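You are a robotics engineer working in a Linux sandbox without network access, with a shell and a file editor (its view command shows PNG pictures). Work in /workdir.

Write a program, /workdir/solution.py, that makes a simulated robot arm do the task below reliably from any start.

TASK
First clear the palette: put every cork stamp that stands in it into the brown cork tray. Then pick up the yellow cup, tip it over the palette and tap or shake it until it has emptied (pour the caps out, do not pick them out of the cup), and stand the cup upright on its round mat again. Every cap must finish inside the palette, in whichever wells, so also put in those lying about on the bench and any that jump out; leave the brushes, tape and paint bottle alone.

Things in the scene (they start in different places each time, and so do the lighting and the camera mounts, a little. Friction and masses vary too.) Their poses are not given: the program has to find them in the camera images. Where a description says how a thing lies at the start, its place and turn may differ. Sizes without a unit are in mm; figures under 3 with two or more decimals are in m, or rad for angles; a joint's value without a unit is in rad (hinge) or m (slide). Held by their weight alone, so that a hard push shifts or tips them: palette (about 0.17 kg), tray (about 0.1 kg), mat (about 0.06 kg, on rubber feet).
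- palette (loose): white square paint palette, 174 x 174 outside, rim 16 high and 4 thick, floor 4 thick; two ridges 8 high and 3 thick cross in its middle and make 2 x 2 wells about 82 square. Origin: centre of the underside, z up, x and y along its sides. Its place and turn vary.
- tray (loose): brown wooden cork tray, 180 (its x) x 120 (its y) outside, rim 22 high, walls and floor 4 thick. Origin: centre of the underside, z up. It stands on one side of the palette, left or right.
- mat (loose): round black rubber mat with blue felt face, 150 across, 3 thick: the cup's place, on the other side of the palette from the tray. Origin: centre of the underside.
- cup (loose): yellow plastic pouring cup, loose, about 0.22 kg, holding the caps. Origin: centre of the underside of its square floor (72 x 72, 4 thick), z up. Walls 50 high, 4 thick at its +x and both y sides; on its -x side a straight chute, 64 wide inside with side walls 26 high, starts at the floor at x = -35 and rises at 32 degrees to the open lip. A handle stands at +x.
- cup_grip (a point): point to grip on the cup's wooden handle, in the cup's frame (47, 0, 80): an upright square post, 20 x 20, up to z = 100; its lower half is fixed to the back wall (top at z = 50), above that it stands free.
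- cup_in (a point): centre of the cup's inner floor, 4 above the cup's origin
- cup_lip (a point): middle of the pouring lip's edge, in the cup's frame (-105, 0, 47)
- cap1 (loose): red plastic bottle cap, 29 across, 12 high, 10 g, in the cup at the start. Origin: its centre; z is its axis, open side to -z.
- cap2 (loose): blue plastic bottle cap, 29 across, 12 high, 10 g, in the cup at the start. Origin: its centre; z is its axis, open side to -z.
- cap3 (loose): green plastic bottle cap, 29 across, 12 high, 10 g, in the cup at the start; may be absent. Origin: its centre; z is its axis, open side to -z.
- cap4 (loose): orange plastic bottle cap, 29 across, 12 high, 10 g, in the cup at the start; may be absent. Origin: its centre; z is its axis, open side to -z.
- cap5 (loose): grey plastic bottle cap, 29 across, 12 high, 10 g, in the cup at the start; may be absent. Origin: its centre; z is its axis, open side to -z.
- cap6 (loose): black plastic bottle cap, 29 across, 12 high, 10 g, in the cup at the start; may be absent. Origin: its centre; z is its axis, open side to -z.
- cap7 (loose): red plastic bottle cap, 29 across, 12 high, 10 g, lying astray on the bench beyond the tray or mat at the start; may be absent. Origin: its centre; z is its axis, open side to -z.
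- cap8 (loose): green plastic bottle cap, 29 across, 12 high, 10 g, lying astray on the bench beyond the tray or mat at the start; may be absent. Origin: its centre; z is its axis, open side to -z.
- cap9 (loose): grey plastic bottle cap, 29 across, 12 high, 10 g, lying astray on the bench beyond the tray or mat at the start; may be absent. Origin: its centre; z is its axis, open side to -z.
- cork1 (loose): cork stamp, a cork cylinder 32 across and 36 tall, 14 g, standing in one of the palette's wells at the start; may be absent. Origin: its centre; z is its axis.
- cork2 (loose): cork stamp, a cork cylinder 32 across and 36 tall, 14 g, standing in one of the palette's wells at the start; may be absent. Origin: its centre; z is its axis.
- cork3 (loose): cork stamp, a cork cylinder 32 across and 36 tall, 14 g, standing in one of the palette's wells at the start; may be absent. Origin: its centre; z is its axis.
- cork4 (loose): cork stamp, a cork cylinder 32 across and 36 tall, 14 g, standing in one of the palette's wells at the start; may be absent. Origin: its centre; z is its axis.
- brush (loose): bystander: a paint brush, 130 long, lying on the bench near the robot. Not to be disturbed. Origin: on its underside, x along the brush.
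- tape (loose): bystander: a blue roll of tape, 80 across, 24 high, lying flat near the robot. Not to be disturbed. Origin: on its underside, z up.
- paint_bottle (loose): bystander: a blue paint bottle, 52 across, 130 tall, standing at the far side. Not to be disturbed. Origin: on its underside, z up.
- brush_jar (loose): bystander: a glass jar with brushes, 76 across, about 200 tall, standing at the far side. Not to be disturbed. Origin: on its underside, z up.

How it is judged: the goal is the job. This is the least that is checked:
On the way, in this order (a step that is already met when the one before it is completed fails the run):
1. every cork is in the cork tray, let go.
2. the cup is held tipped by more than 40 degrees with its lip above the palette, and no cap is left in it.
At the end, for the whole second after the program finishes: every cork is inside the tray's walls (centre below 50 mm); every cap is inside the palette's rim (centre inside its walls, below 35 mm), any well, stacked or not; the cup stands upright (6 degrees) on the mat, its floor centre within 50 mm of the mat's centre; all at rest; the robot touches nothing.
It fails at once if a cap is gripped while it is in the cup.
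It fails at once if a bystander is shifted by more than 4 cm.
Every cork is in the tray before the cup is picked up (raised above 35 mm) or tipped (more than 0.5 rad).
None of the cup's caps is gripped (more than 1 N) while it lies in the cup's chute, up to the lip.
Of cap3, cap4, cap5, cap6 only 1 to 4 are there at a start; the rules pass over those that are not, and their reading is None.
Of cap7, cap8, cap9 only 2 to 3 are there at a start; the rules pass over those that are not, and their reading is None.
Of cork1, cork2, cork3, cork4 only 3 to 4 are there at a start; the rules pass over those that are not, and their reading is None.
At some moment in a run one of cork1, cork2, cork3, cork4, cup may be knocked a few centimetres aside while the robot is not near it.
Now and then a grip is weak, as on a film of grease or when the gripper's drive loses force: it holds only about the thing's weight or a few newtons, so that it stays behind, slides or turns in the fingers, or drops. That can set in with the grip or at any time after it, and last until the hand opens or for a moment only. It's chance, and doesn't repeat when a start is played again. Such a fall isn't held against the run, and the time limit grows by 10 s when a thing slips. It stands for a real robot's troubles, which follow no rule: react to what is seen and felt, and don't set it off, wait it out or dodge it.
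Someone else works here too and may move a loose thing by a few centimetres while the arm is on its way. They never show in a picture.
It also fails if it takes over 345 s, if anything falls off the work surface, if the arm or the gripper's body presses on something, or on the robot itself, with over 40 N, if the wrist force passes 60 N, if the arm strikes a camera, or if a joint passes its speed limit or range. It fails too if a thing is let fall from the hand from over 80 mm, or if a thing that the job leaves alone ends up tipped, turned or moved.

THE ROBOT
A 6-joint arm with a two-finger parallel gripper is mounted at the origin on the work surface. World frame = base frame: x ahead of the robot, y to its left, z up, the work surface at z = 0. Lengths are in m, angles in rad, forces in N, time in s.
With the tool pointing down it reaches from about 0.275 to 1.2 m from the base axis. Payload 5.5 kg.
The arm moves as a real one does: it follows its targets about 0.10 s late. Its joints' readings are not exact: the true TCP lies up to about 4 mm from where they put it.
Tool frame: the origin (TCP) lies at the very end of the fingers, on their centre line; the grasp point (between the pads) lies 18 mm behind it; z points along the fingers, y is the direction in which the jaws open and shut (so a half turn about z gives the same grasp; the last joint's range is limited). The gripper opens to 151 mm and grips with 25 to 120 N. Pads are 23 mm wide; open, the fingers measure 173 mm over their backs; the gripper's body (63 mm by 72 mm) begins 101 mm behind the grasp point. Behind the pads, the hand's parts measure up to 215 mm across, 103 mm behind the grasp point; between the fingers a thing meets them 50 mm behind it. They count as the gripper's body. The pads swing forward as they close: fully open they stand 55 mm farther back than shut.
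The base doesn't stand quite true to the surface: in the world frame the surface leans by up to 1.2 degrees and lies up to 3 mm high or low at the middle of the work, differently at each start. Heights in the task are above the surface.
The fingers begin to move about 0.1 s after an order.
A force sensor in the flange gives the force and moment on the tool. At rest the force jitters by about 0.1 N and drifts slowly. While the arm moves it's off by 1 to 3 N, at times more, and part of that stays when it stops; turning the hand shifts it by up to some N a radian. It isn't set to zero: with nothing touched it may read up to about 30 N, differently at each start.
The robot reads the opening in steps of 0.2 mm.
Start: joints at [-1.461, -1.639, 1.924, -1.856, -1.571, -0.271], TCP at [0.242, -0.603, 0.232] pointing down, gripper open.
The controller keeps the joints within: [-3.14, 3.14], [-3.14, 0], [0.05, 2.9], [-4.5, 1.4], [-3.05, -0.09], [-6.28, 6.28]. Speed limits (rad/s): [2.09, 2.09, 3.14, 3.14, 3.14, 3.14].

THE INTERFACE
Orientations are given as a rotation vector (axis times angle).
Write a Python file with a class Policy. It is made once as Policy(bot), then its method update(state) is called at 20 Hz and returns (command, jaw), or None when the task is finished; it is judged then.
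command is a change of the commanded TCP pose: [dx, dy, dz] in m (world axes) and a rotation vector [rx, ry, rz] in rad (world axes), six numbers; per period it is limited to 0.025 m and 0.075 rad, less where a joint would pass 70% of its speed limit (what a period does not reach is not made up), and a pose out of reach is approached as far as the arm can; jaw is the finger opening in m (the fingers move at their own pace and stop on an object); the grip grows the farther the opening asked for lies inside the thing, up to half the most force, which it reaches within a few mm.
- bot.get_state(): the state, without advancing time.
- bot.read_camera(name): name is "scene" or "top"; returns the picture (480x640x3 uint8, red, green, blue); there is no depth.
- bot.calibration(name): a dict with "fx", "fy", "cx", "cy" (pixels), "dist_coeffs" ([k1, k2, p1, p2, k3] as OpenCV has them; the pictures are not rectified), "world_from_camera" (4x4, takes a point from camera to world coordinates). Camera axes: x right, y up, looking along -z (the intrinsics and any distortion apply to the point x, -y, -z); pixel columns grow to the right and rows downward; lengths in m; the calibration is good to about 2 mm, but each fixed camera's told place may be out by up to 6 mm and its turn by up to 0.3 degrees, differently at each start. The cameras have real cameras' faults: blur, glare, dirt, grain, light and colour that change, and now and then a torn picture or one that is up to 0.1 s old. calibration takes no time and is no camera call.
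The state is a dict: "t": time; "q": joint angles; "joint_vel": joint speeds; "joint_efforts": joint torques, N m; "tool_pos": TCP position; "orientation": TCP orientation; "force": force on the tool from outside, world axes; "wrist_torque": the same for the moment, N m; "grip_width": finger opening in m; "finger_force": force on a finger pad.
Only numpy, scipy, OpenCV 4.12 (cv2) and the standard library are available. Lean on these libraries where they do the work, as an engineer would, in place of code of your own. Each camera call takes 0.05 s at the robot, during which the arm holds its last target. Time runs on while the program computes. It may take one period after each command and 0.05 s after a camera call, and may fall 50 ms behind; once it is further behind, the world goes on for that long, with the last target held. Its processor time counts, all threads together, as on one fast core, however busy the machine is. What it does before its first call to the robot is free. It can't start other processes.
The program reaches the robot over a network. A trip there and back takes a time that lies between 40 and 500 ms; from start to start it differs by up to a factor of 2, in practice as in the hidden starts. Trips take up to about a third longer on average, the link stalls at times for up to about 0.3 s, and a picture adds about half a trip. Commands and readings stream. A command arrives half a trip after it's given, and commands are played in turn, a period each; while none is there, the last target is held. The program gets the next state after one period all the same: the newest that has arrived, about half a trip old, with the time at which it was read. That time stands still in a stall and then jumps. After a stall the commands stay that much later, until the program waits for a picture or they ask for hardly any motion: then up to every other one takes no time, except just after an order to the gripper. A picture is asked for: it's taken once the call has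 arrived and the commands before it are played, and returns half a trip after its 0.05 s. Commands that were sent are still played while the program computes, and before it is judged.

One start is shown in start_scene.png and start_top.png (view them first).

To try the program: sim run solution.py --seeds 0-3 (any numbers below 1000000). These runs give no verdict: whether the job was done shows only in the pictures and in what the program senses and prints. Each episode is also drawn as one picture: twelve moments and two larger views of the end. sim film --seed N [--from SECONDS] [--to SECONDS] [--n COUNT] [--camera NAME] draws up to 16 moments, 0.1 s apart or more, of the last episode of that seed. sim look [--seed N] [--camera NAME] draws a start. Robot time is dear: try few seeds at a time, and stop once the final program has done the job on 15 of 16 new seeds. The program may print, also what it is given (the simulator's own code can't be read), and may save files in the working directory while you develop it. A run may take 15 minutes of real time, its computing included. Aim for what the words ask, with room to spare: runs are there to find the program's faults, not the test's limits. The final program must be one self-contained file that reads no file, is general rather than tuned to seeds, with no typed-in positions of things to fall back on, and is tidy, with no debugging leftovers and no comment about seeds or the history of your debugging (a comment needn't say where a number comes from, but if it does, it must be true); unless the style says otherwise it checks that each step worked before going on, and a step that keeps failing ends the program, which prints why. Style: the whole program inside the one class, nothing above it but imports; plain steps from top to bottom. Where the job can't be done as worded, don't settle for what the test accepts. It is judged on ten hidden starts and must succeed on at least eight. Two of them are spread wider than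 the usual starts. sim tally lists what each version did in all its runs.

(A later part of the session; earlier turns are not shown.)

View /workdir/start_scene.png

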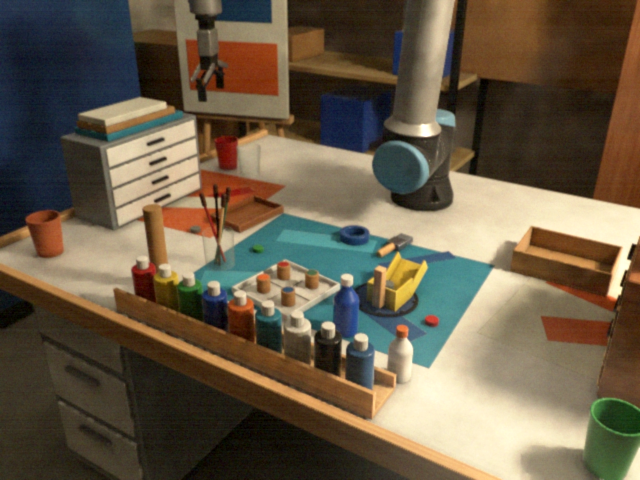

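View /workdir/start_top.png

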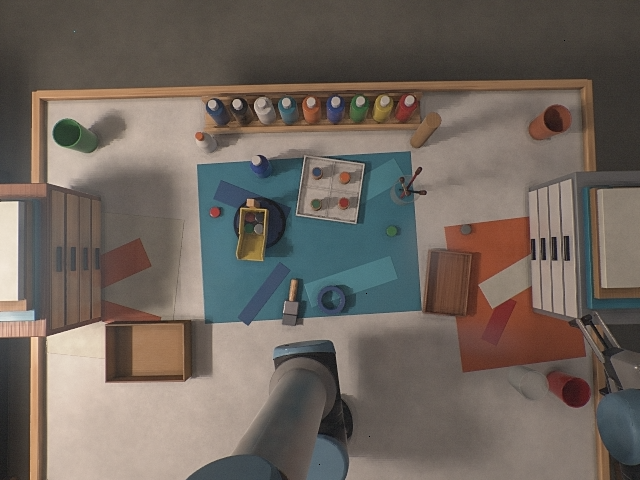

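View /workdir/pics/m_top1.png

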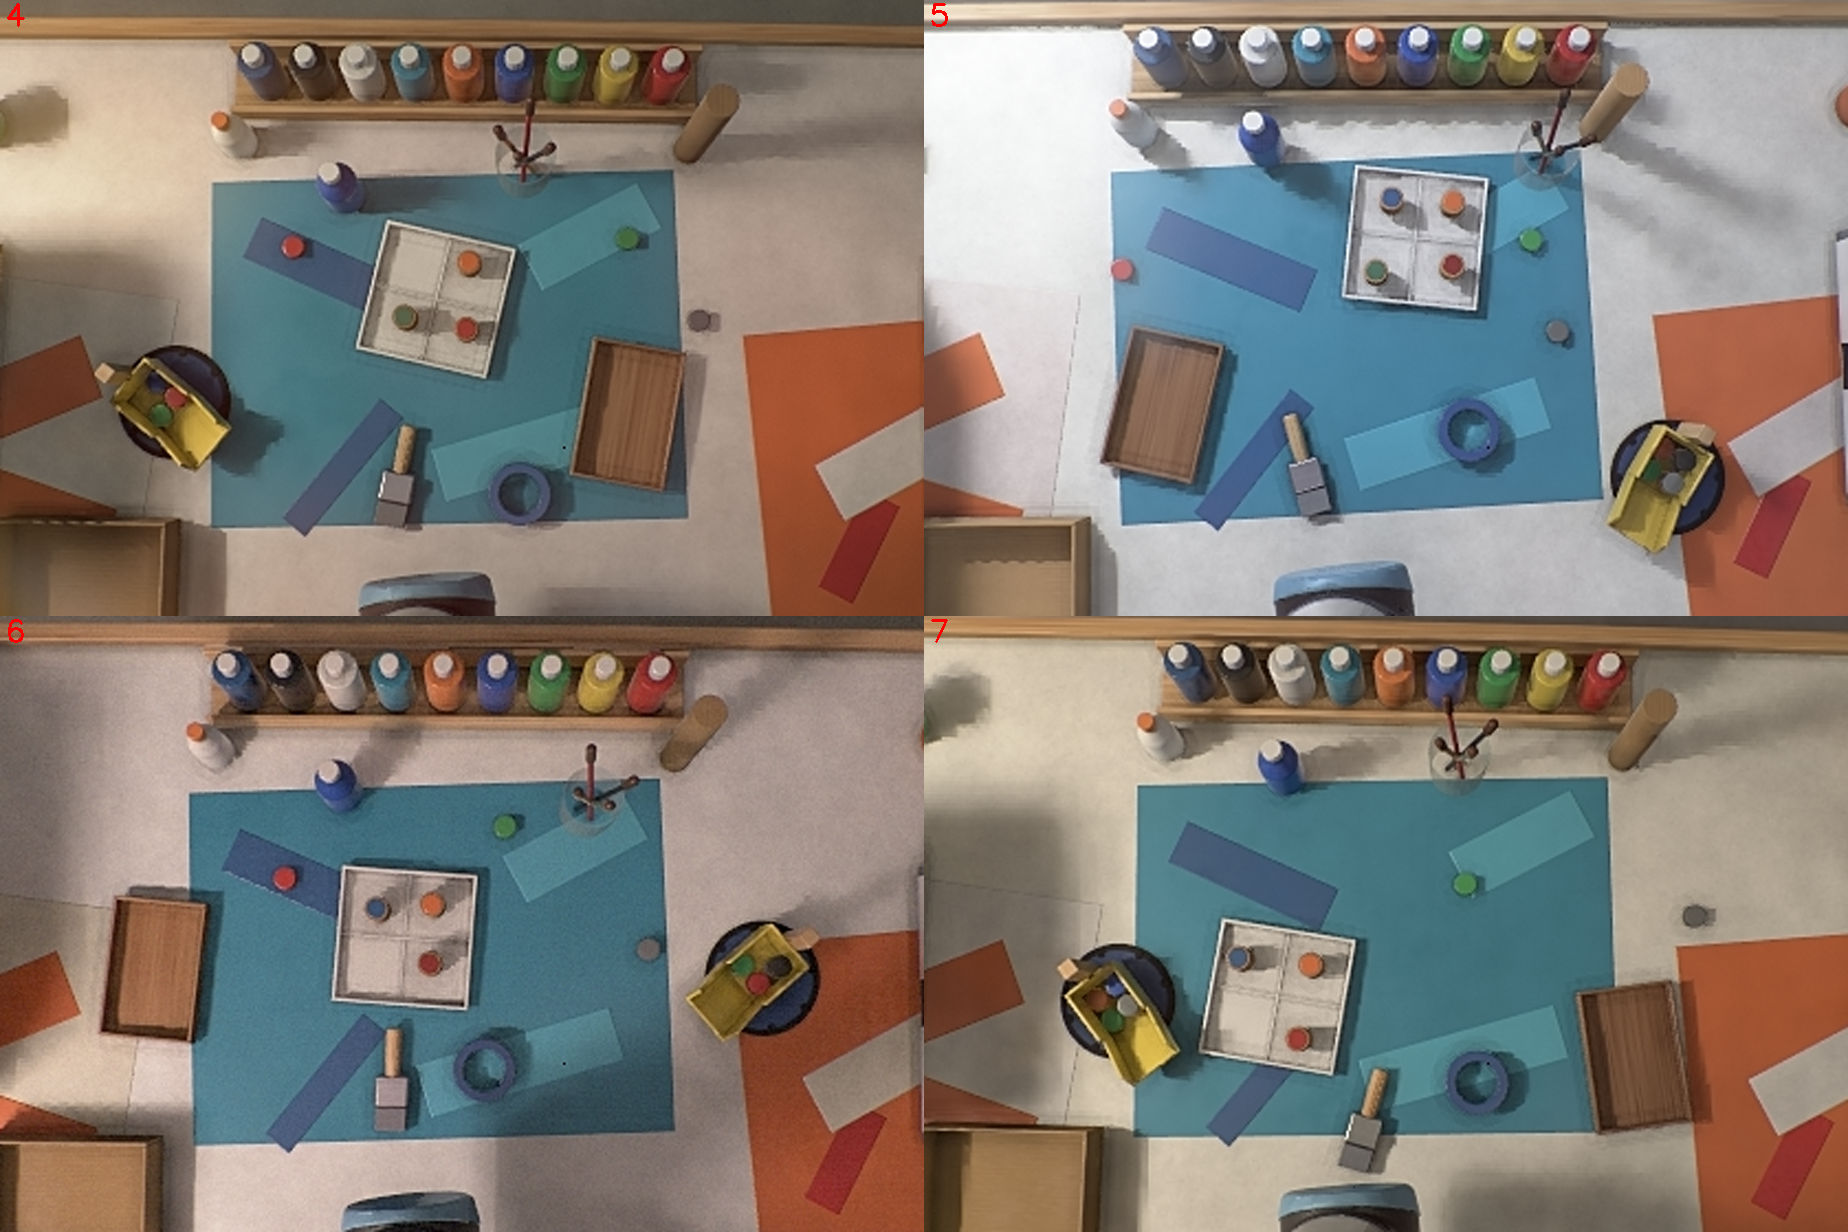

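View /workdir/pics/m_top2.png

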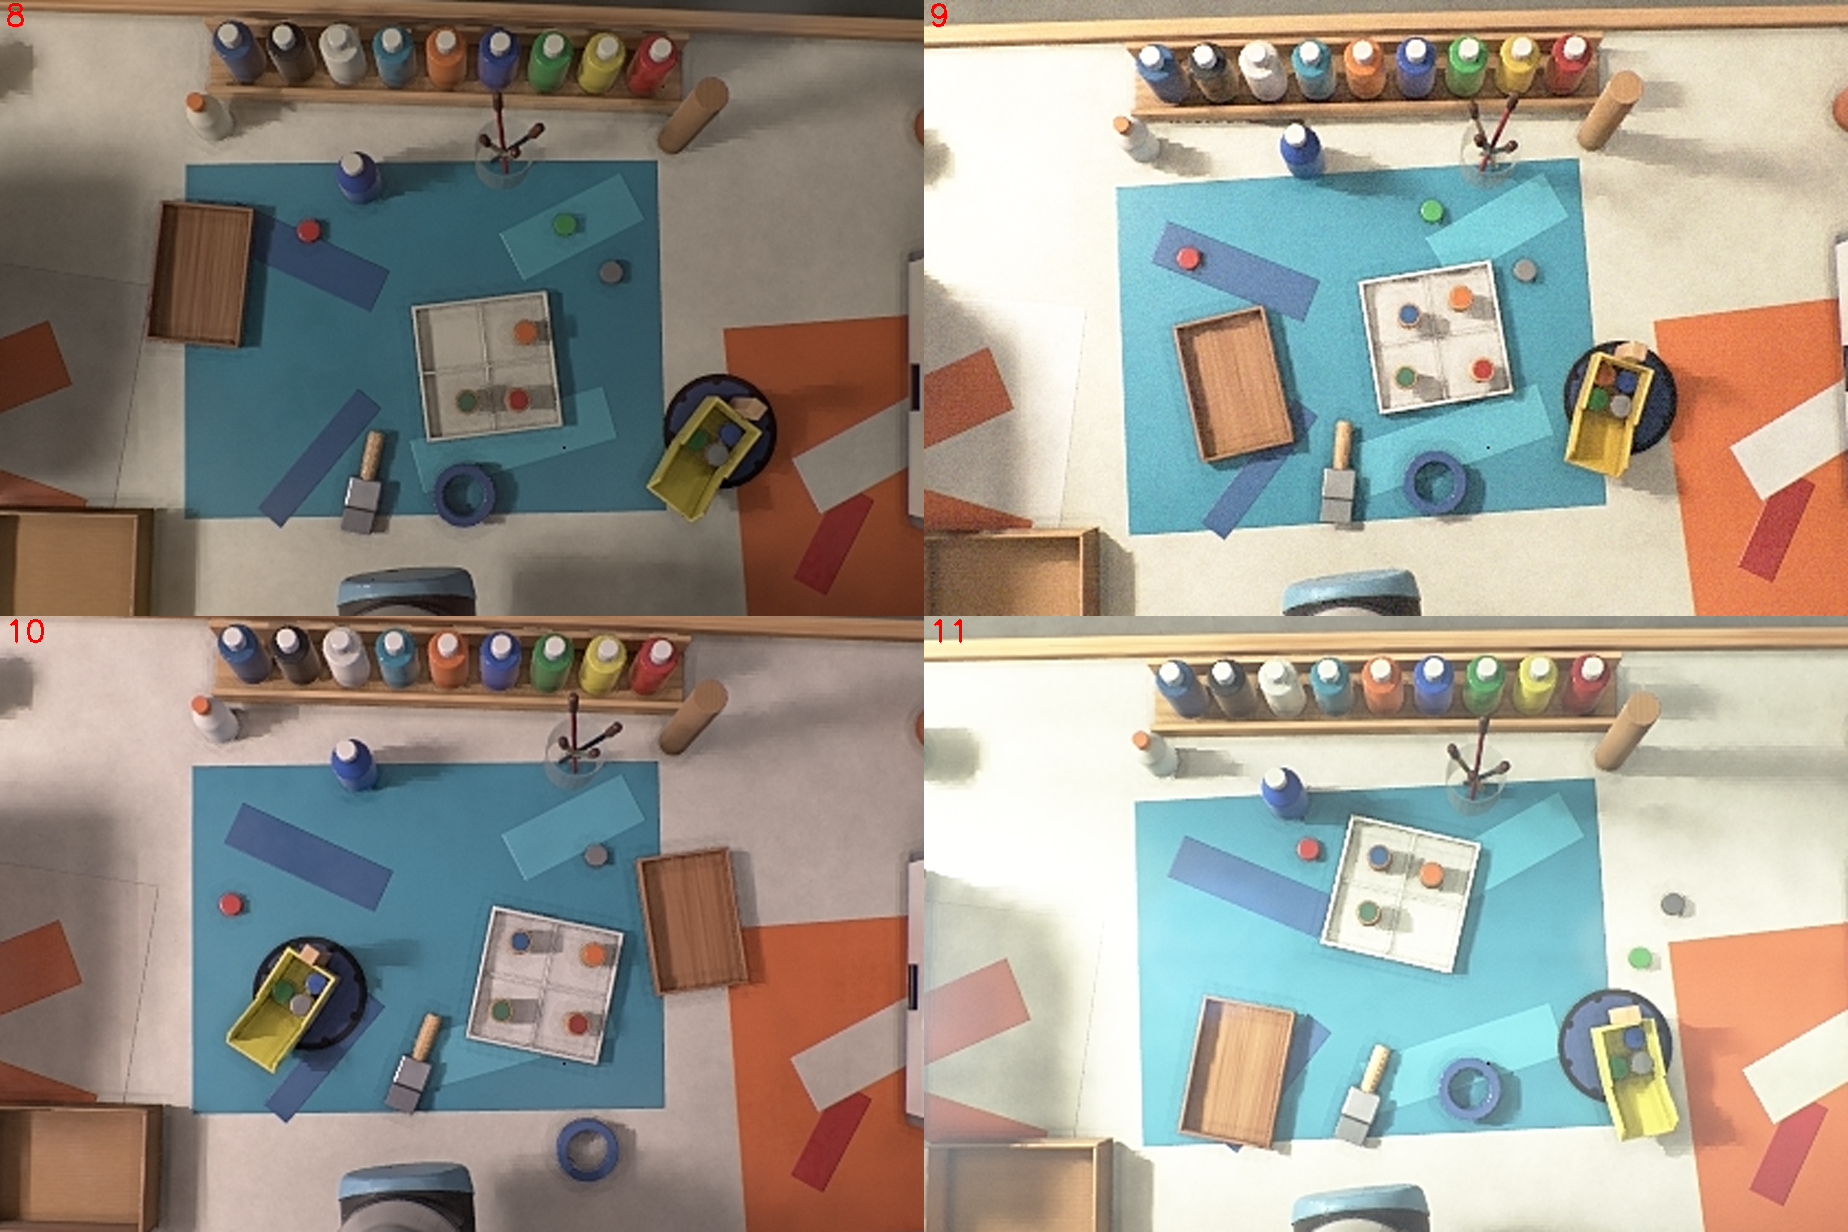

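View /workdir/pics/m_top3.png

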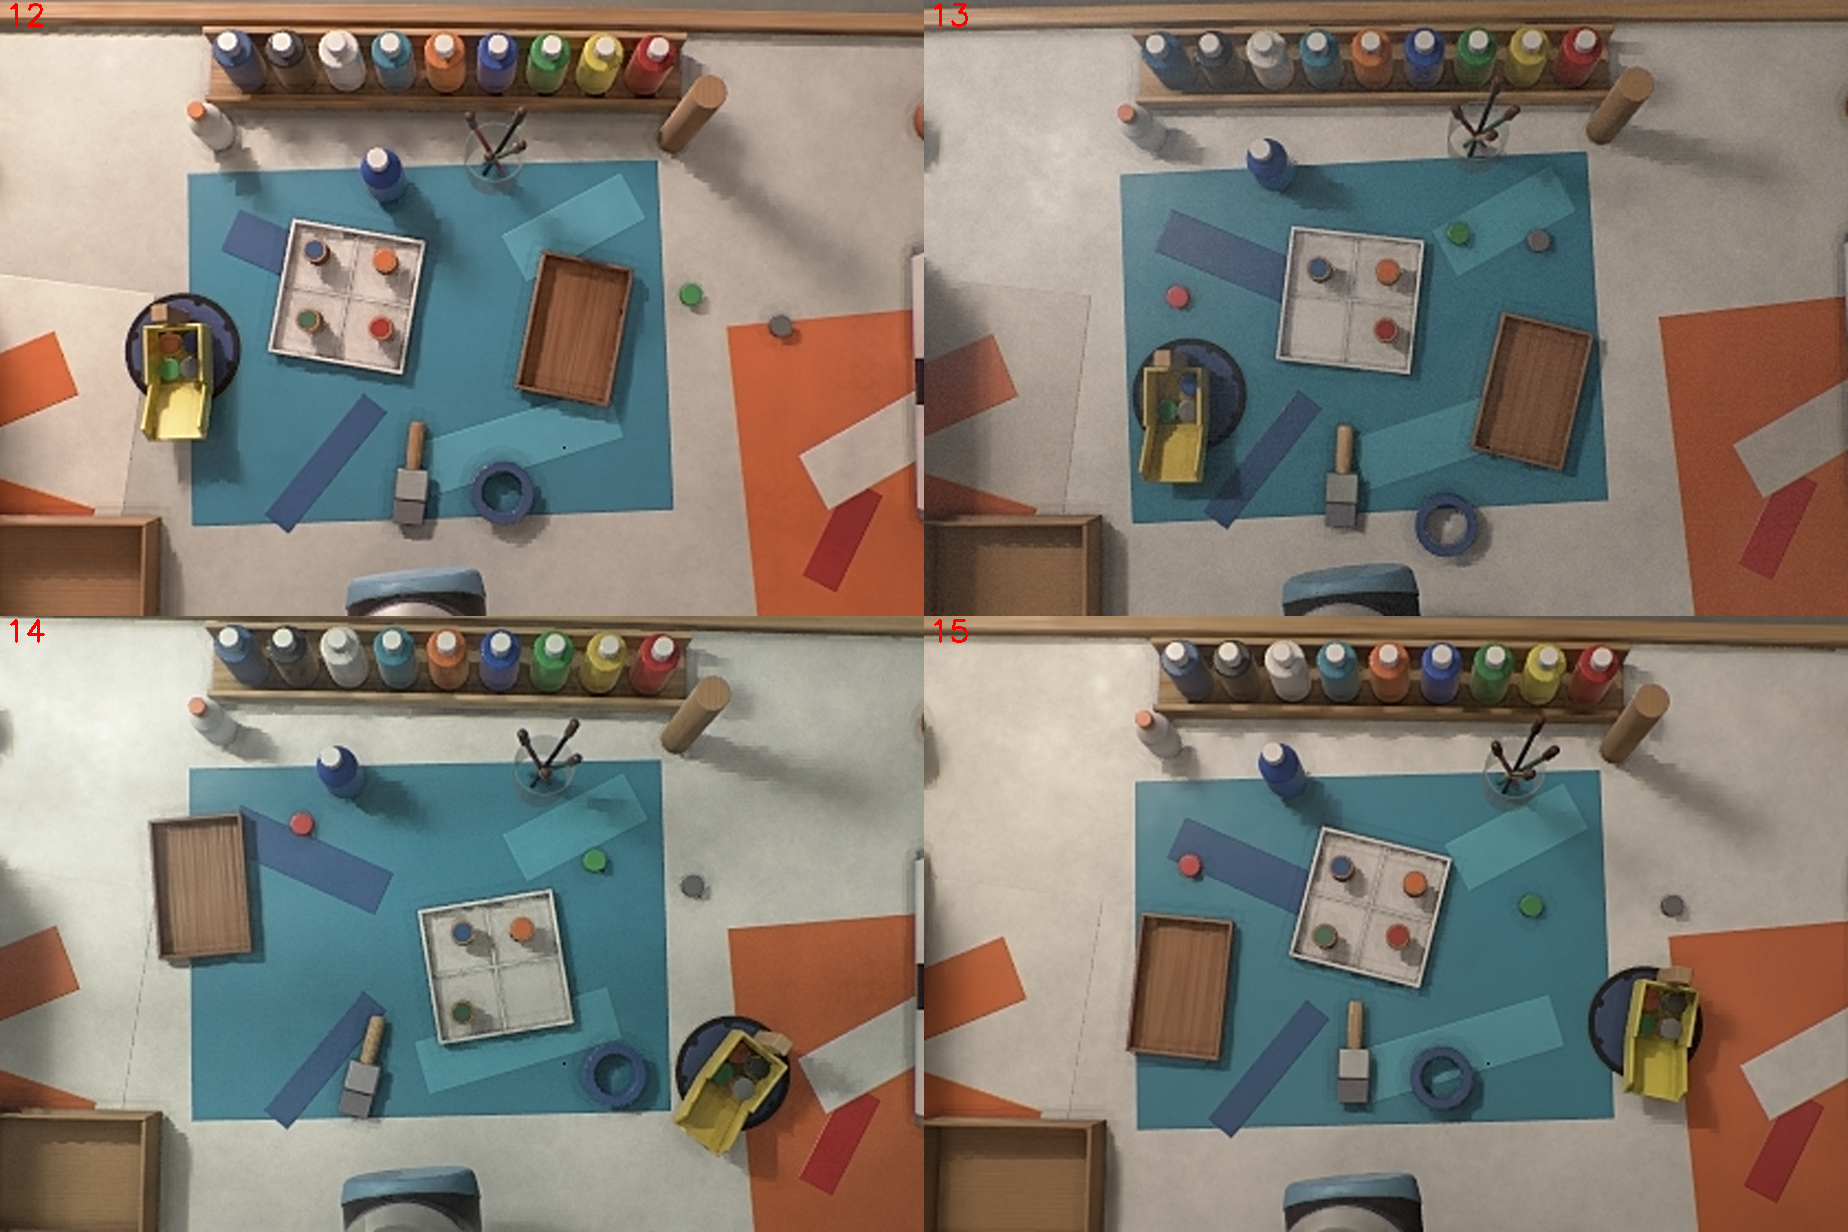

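```bash
cd /workdir; cat > fk.py <<'E'
import numpy as np,pickle,cv2
from scipy.spatial.transform import Rotation as R
def fk(q):
    d=[.1807,0,0,.17415,.11985,.11655];a=[0,-.6127,-.57155,0,0,0];al=[np.pi/2,0,0,np.pi/2,-np.pi/2,0]
    T=np.diag([-1.,-1,1,1]);o=[]
    for i in range(6):
        c,s,ca,sa=np.cos(q[i]),np.sin(q[i]),np.cos(al[i]),np.sin(al[i])
        T=T@np.array([[c,-s*ca,s*sa,a[i]*c],[s,c*ca,-c*sa,a[i]*s],[0,sa,ca,d[i]],[0,0,0,1]]);o.append(T)
    return o
if __name__=='__main__':
  d=pickle.load(open('data/s0.pkl','rb'));s=d['state']
  T=fk(s['q'])[-1];print(T,s['tool_pos'],T[:3,:3].T@(s['tool_pos']-T[:3,3]));print((T[:3,:3].T@R.from_rotvec(s['orientation']).as_matrix()).round(3))
  for k in range(16):
    d=pickle.load(open(f'data/s{k}.pkl','rb'))
    a=np.array(d['top']).astype(float);m=np.median(a,0)
    print(k,np.abs(a-m).mean((1,2,3)).round(1),a.mean((1,2,3)).round(0),np.diff(d['t']).mean().round(2),d['cal']['top']['world_from_camera'][:3,3].round(2))
  ims=[]
  for k in(0,6,9,11,13,8):
    d=pickle.load(open(f'data/s{k}.pkl','rb'))
    ims.append(cv2.resize(d['top'][0][140:340,140:480,::-1],None,fx=2.7,fy=2.7,interpolation=cv2.INTER_CUBIC))
  cv2.imwrite('pics/a.png',np.vstack([np.hstack(ims[i:i+2]) for i in(0,2,4)]))
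E
python3 fk.py
```

View /workdir/pics/a.png

```text
[[-9.28364748e-01 -3.71670411e-01 -4.29448853e-06  2.41766265e-01]
 [-3.71670411e-01  9.28364748e-01  8.62678097e-06 -6.03832144e-01]
 [ 7.80532531e-07  9.60493366e-06 -1.00000000e+00  5.14461563e-01]
 [ 0.00000000e+00  0.00000000e+00  0.00000000e+00  1.00000000e+00]] [ 0.24157233 -0.60345044  0.23200378] [3.79510744e-05 4.23724928e-04 2.82457791e-01]
[[ 0.  1.  0.]
 [-1.  0. -0.]
 [-0. -0.  1.]]
0 [0.6 1.  0.6 1.5 0.7] [116. 116. 116. 114. 115.] 0.48 [ 0.45 -0.06  1.22]
1 [0.6 0.8 0.6 0.6 0.6] [122. 122. 122. 122. 122.] 0.44 [ 0.46 -0.04  1.24]
2 [3.4 3.5 3.1 3.6 3.4] [102. 102. 102. 102. 101.] 0.38 [ 0.44 -0.04  1.24]
3 [1.1 1.1 1.1 1.  1.3] [113. 113. 113. 113. 114.] 0.49 [ 0.44 -0.04  1.24]
4 [1.3 3.  1.3 3.5 4.5] [107. 107. 107. 106. 106.] 0.41 [ 0.45 -0.05  1.24]
5 [1.2 1.3 0.6 0.5 0.5] [134. 136. 134. 135. 135.] 0.51 [ 0.45 -0.05  1.23]
6 [4.1 3.6 3.6 4.4 3.6] [110. 110. 110. 110. 110.] 0.36 [ 0.49 -0.05  1.23]
7 [0.7 0.8 0.9 1.3 0.6] [114. 113. 114. 112. 113.] 0.47 [ 0.42 -0.07  1.22]
8 [1.1 2.9 0.8 3.1 4.4] [93. 93. 93. 93. 93.] 0.32 [ 0.48 -0.03  1.23]
9 [5.3 5.1 5.5 5.1 5.2] [163. 165. 166. 165. 163.] 0.46 [ 0.46 -0.03  1.24]
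10 [1.  1.1 1.1 2.  1.1] [121. 120. 120. 123. 120.] 0.44 [ 0.49 -0.06  1.25]
11 [10.6  4.1 24.   2.4 10. ] [185. 185. 182. 184. 184.] 0.52 [ 0.43 -0.04  1.24]
12 [1.1 1.1 1.1 1.1 1.1] [123. 123. 123. 123. 123.] 0.39 [ 0.44 -0.02  1.23]
13 [3.2 3.1 3.1 3.1 3.1] [101. 102. 102. 102. 102.] 0.35 [ 0.48 -0.05  1.24]
14 [10.   7.9  8.5  9.1  9.5] [117. 120. 118. 117. 119.] 0.35 [ 0.46 -0.03  1.23]
15 [0.9 0.9 0.9 0.9 0.9] [108. 108. 108. 108. 108.] 0.54 [ 0.44 -0.05  1.24]
```

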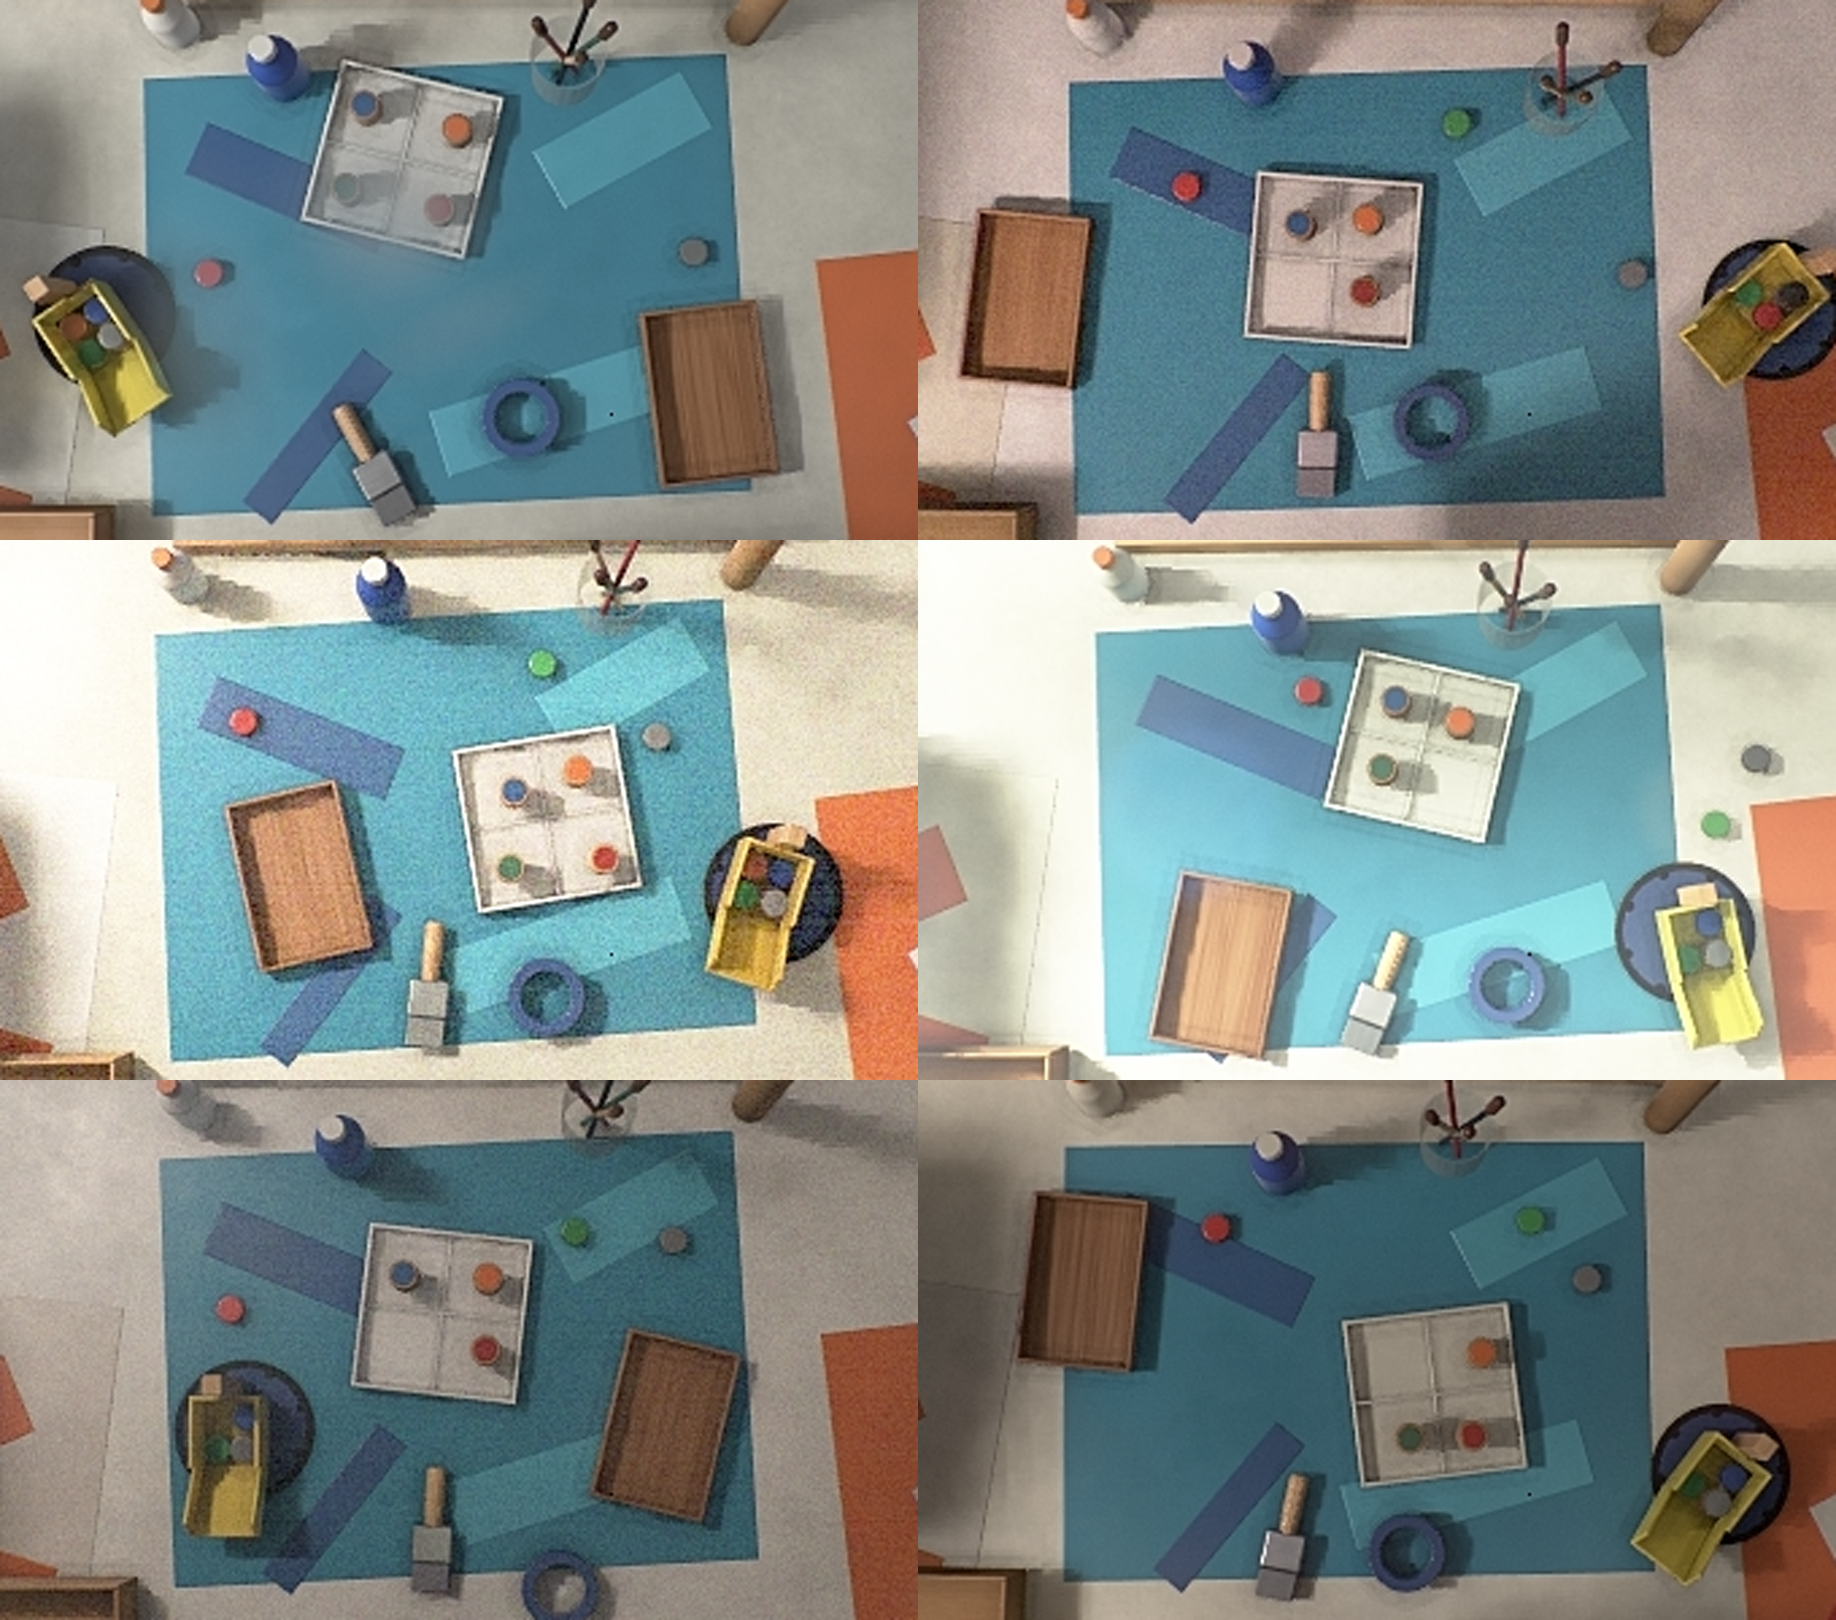

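```bash
cd /workdir; cat > v2.py <<'E'
import numpy as np,pickle,cv2
rows=[]
for k in(11,14,4):
    d=pickle.load(open(f'data/s{k}.pkl','rb'));a=np.array(d['top']).astype(float);m=np.median(a,0)
    rows.append(np.hstack([d['top'][2],np.clip(128+3*(a[2]-m),0,255).astype(np.uint8),d['scene'][0]])[:,:,::-1])
cv2.imwrite('pics/a.png',np.vstack(rows))
E
python3 v2.py
```

View /workdir/pics/a.png

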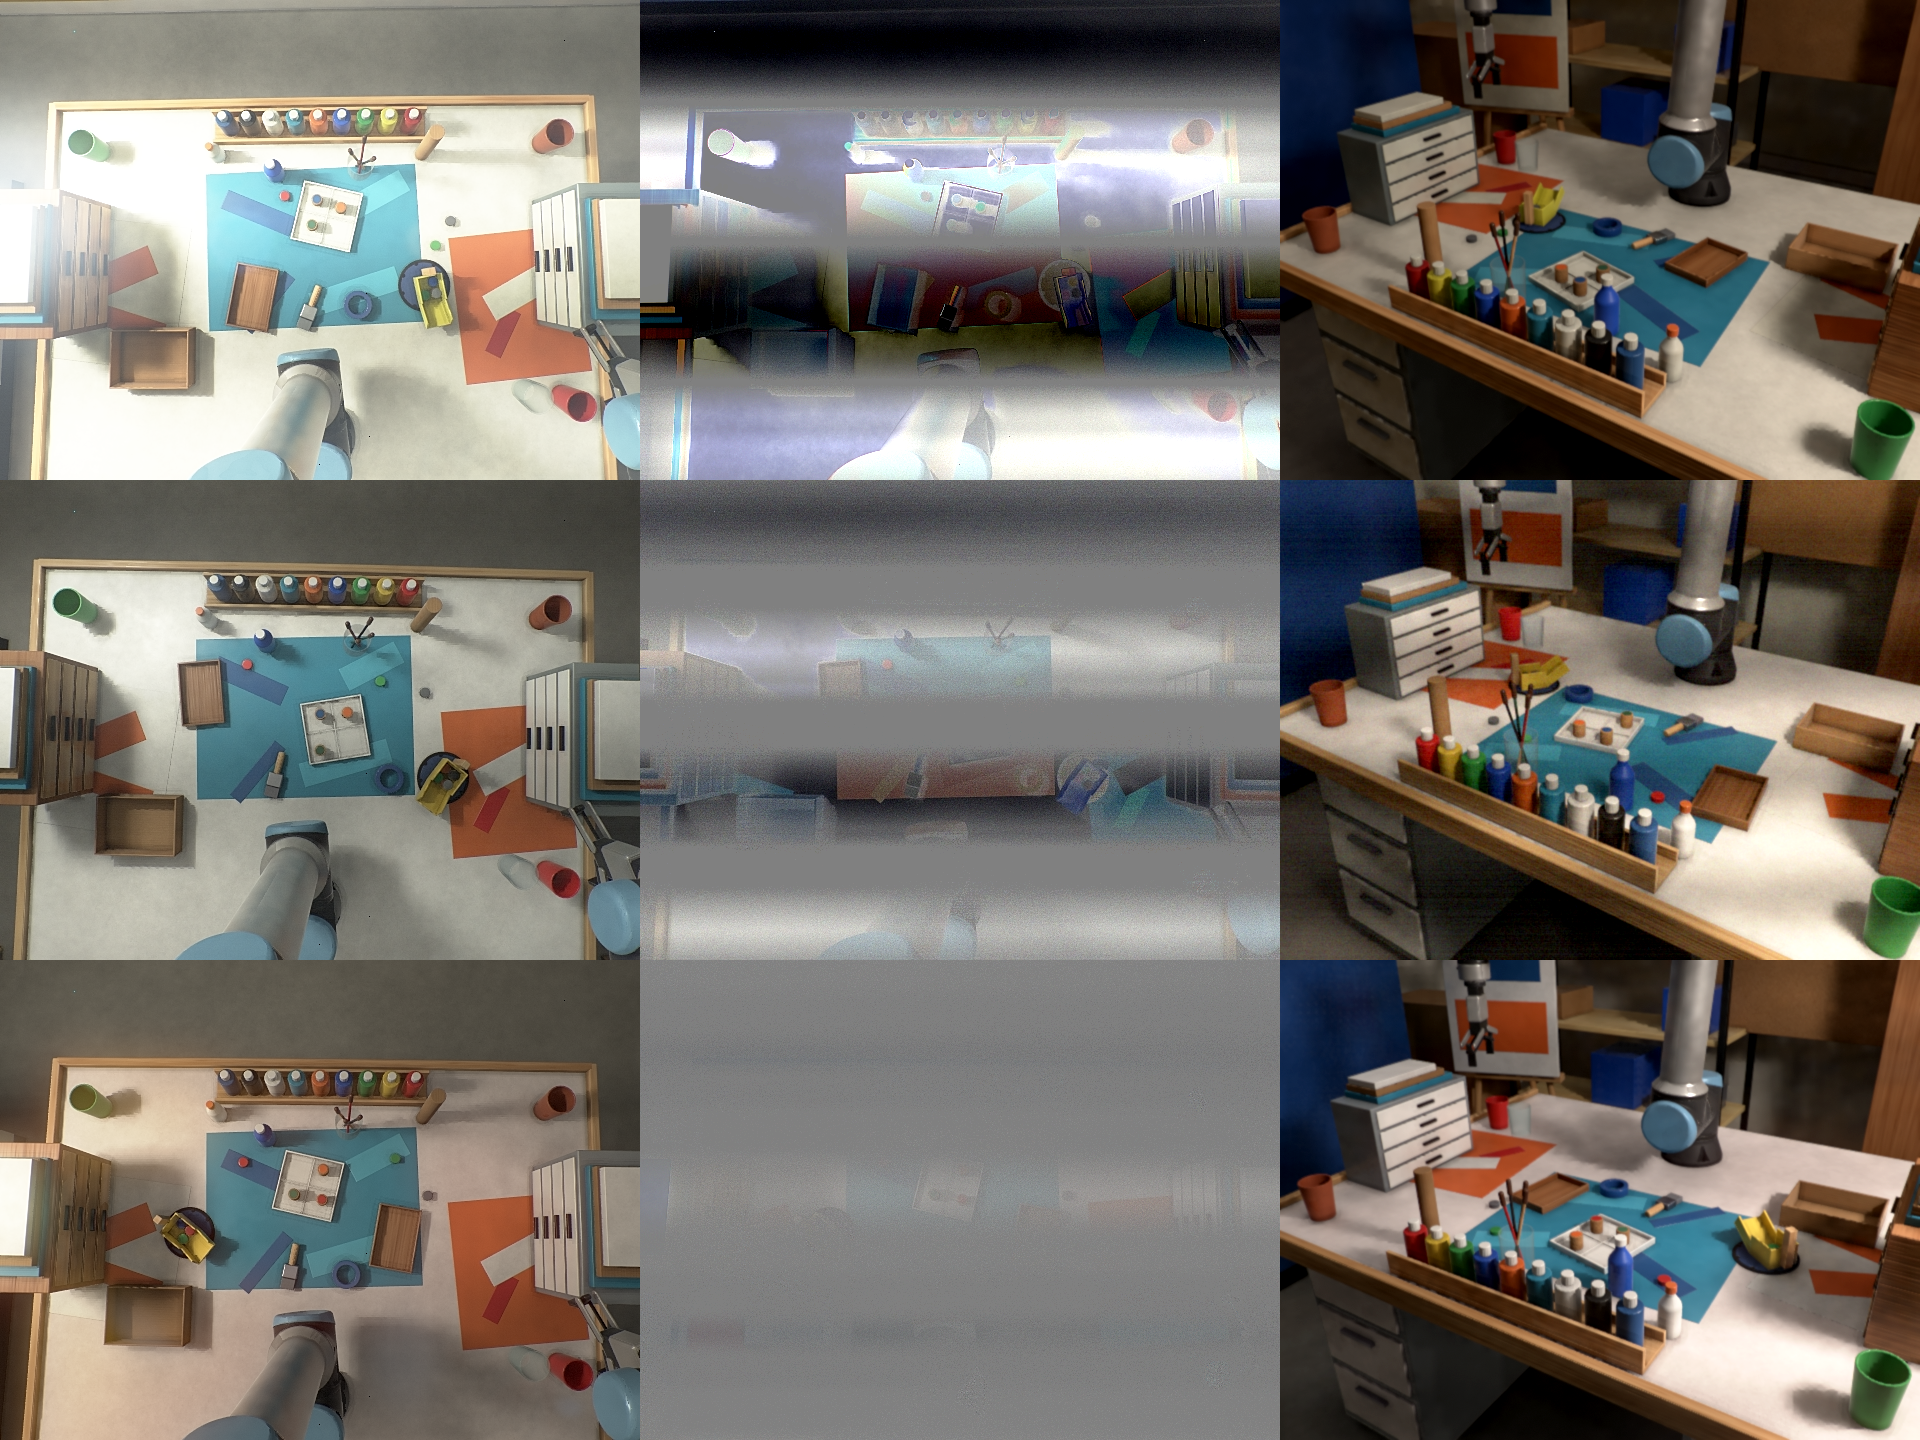

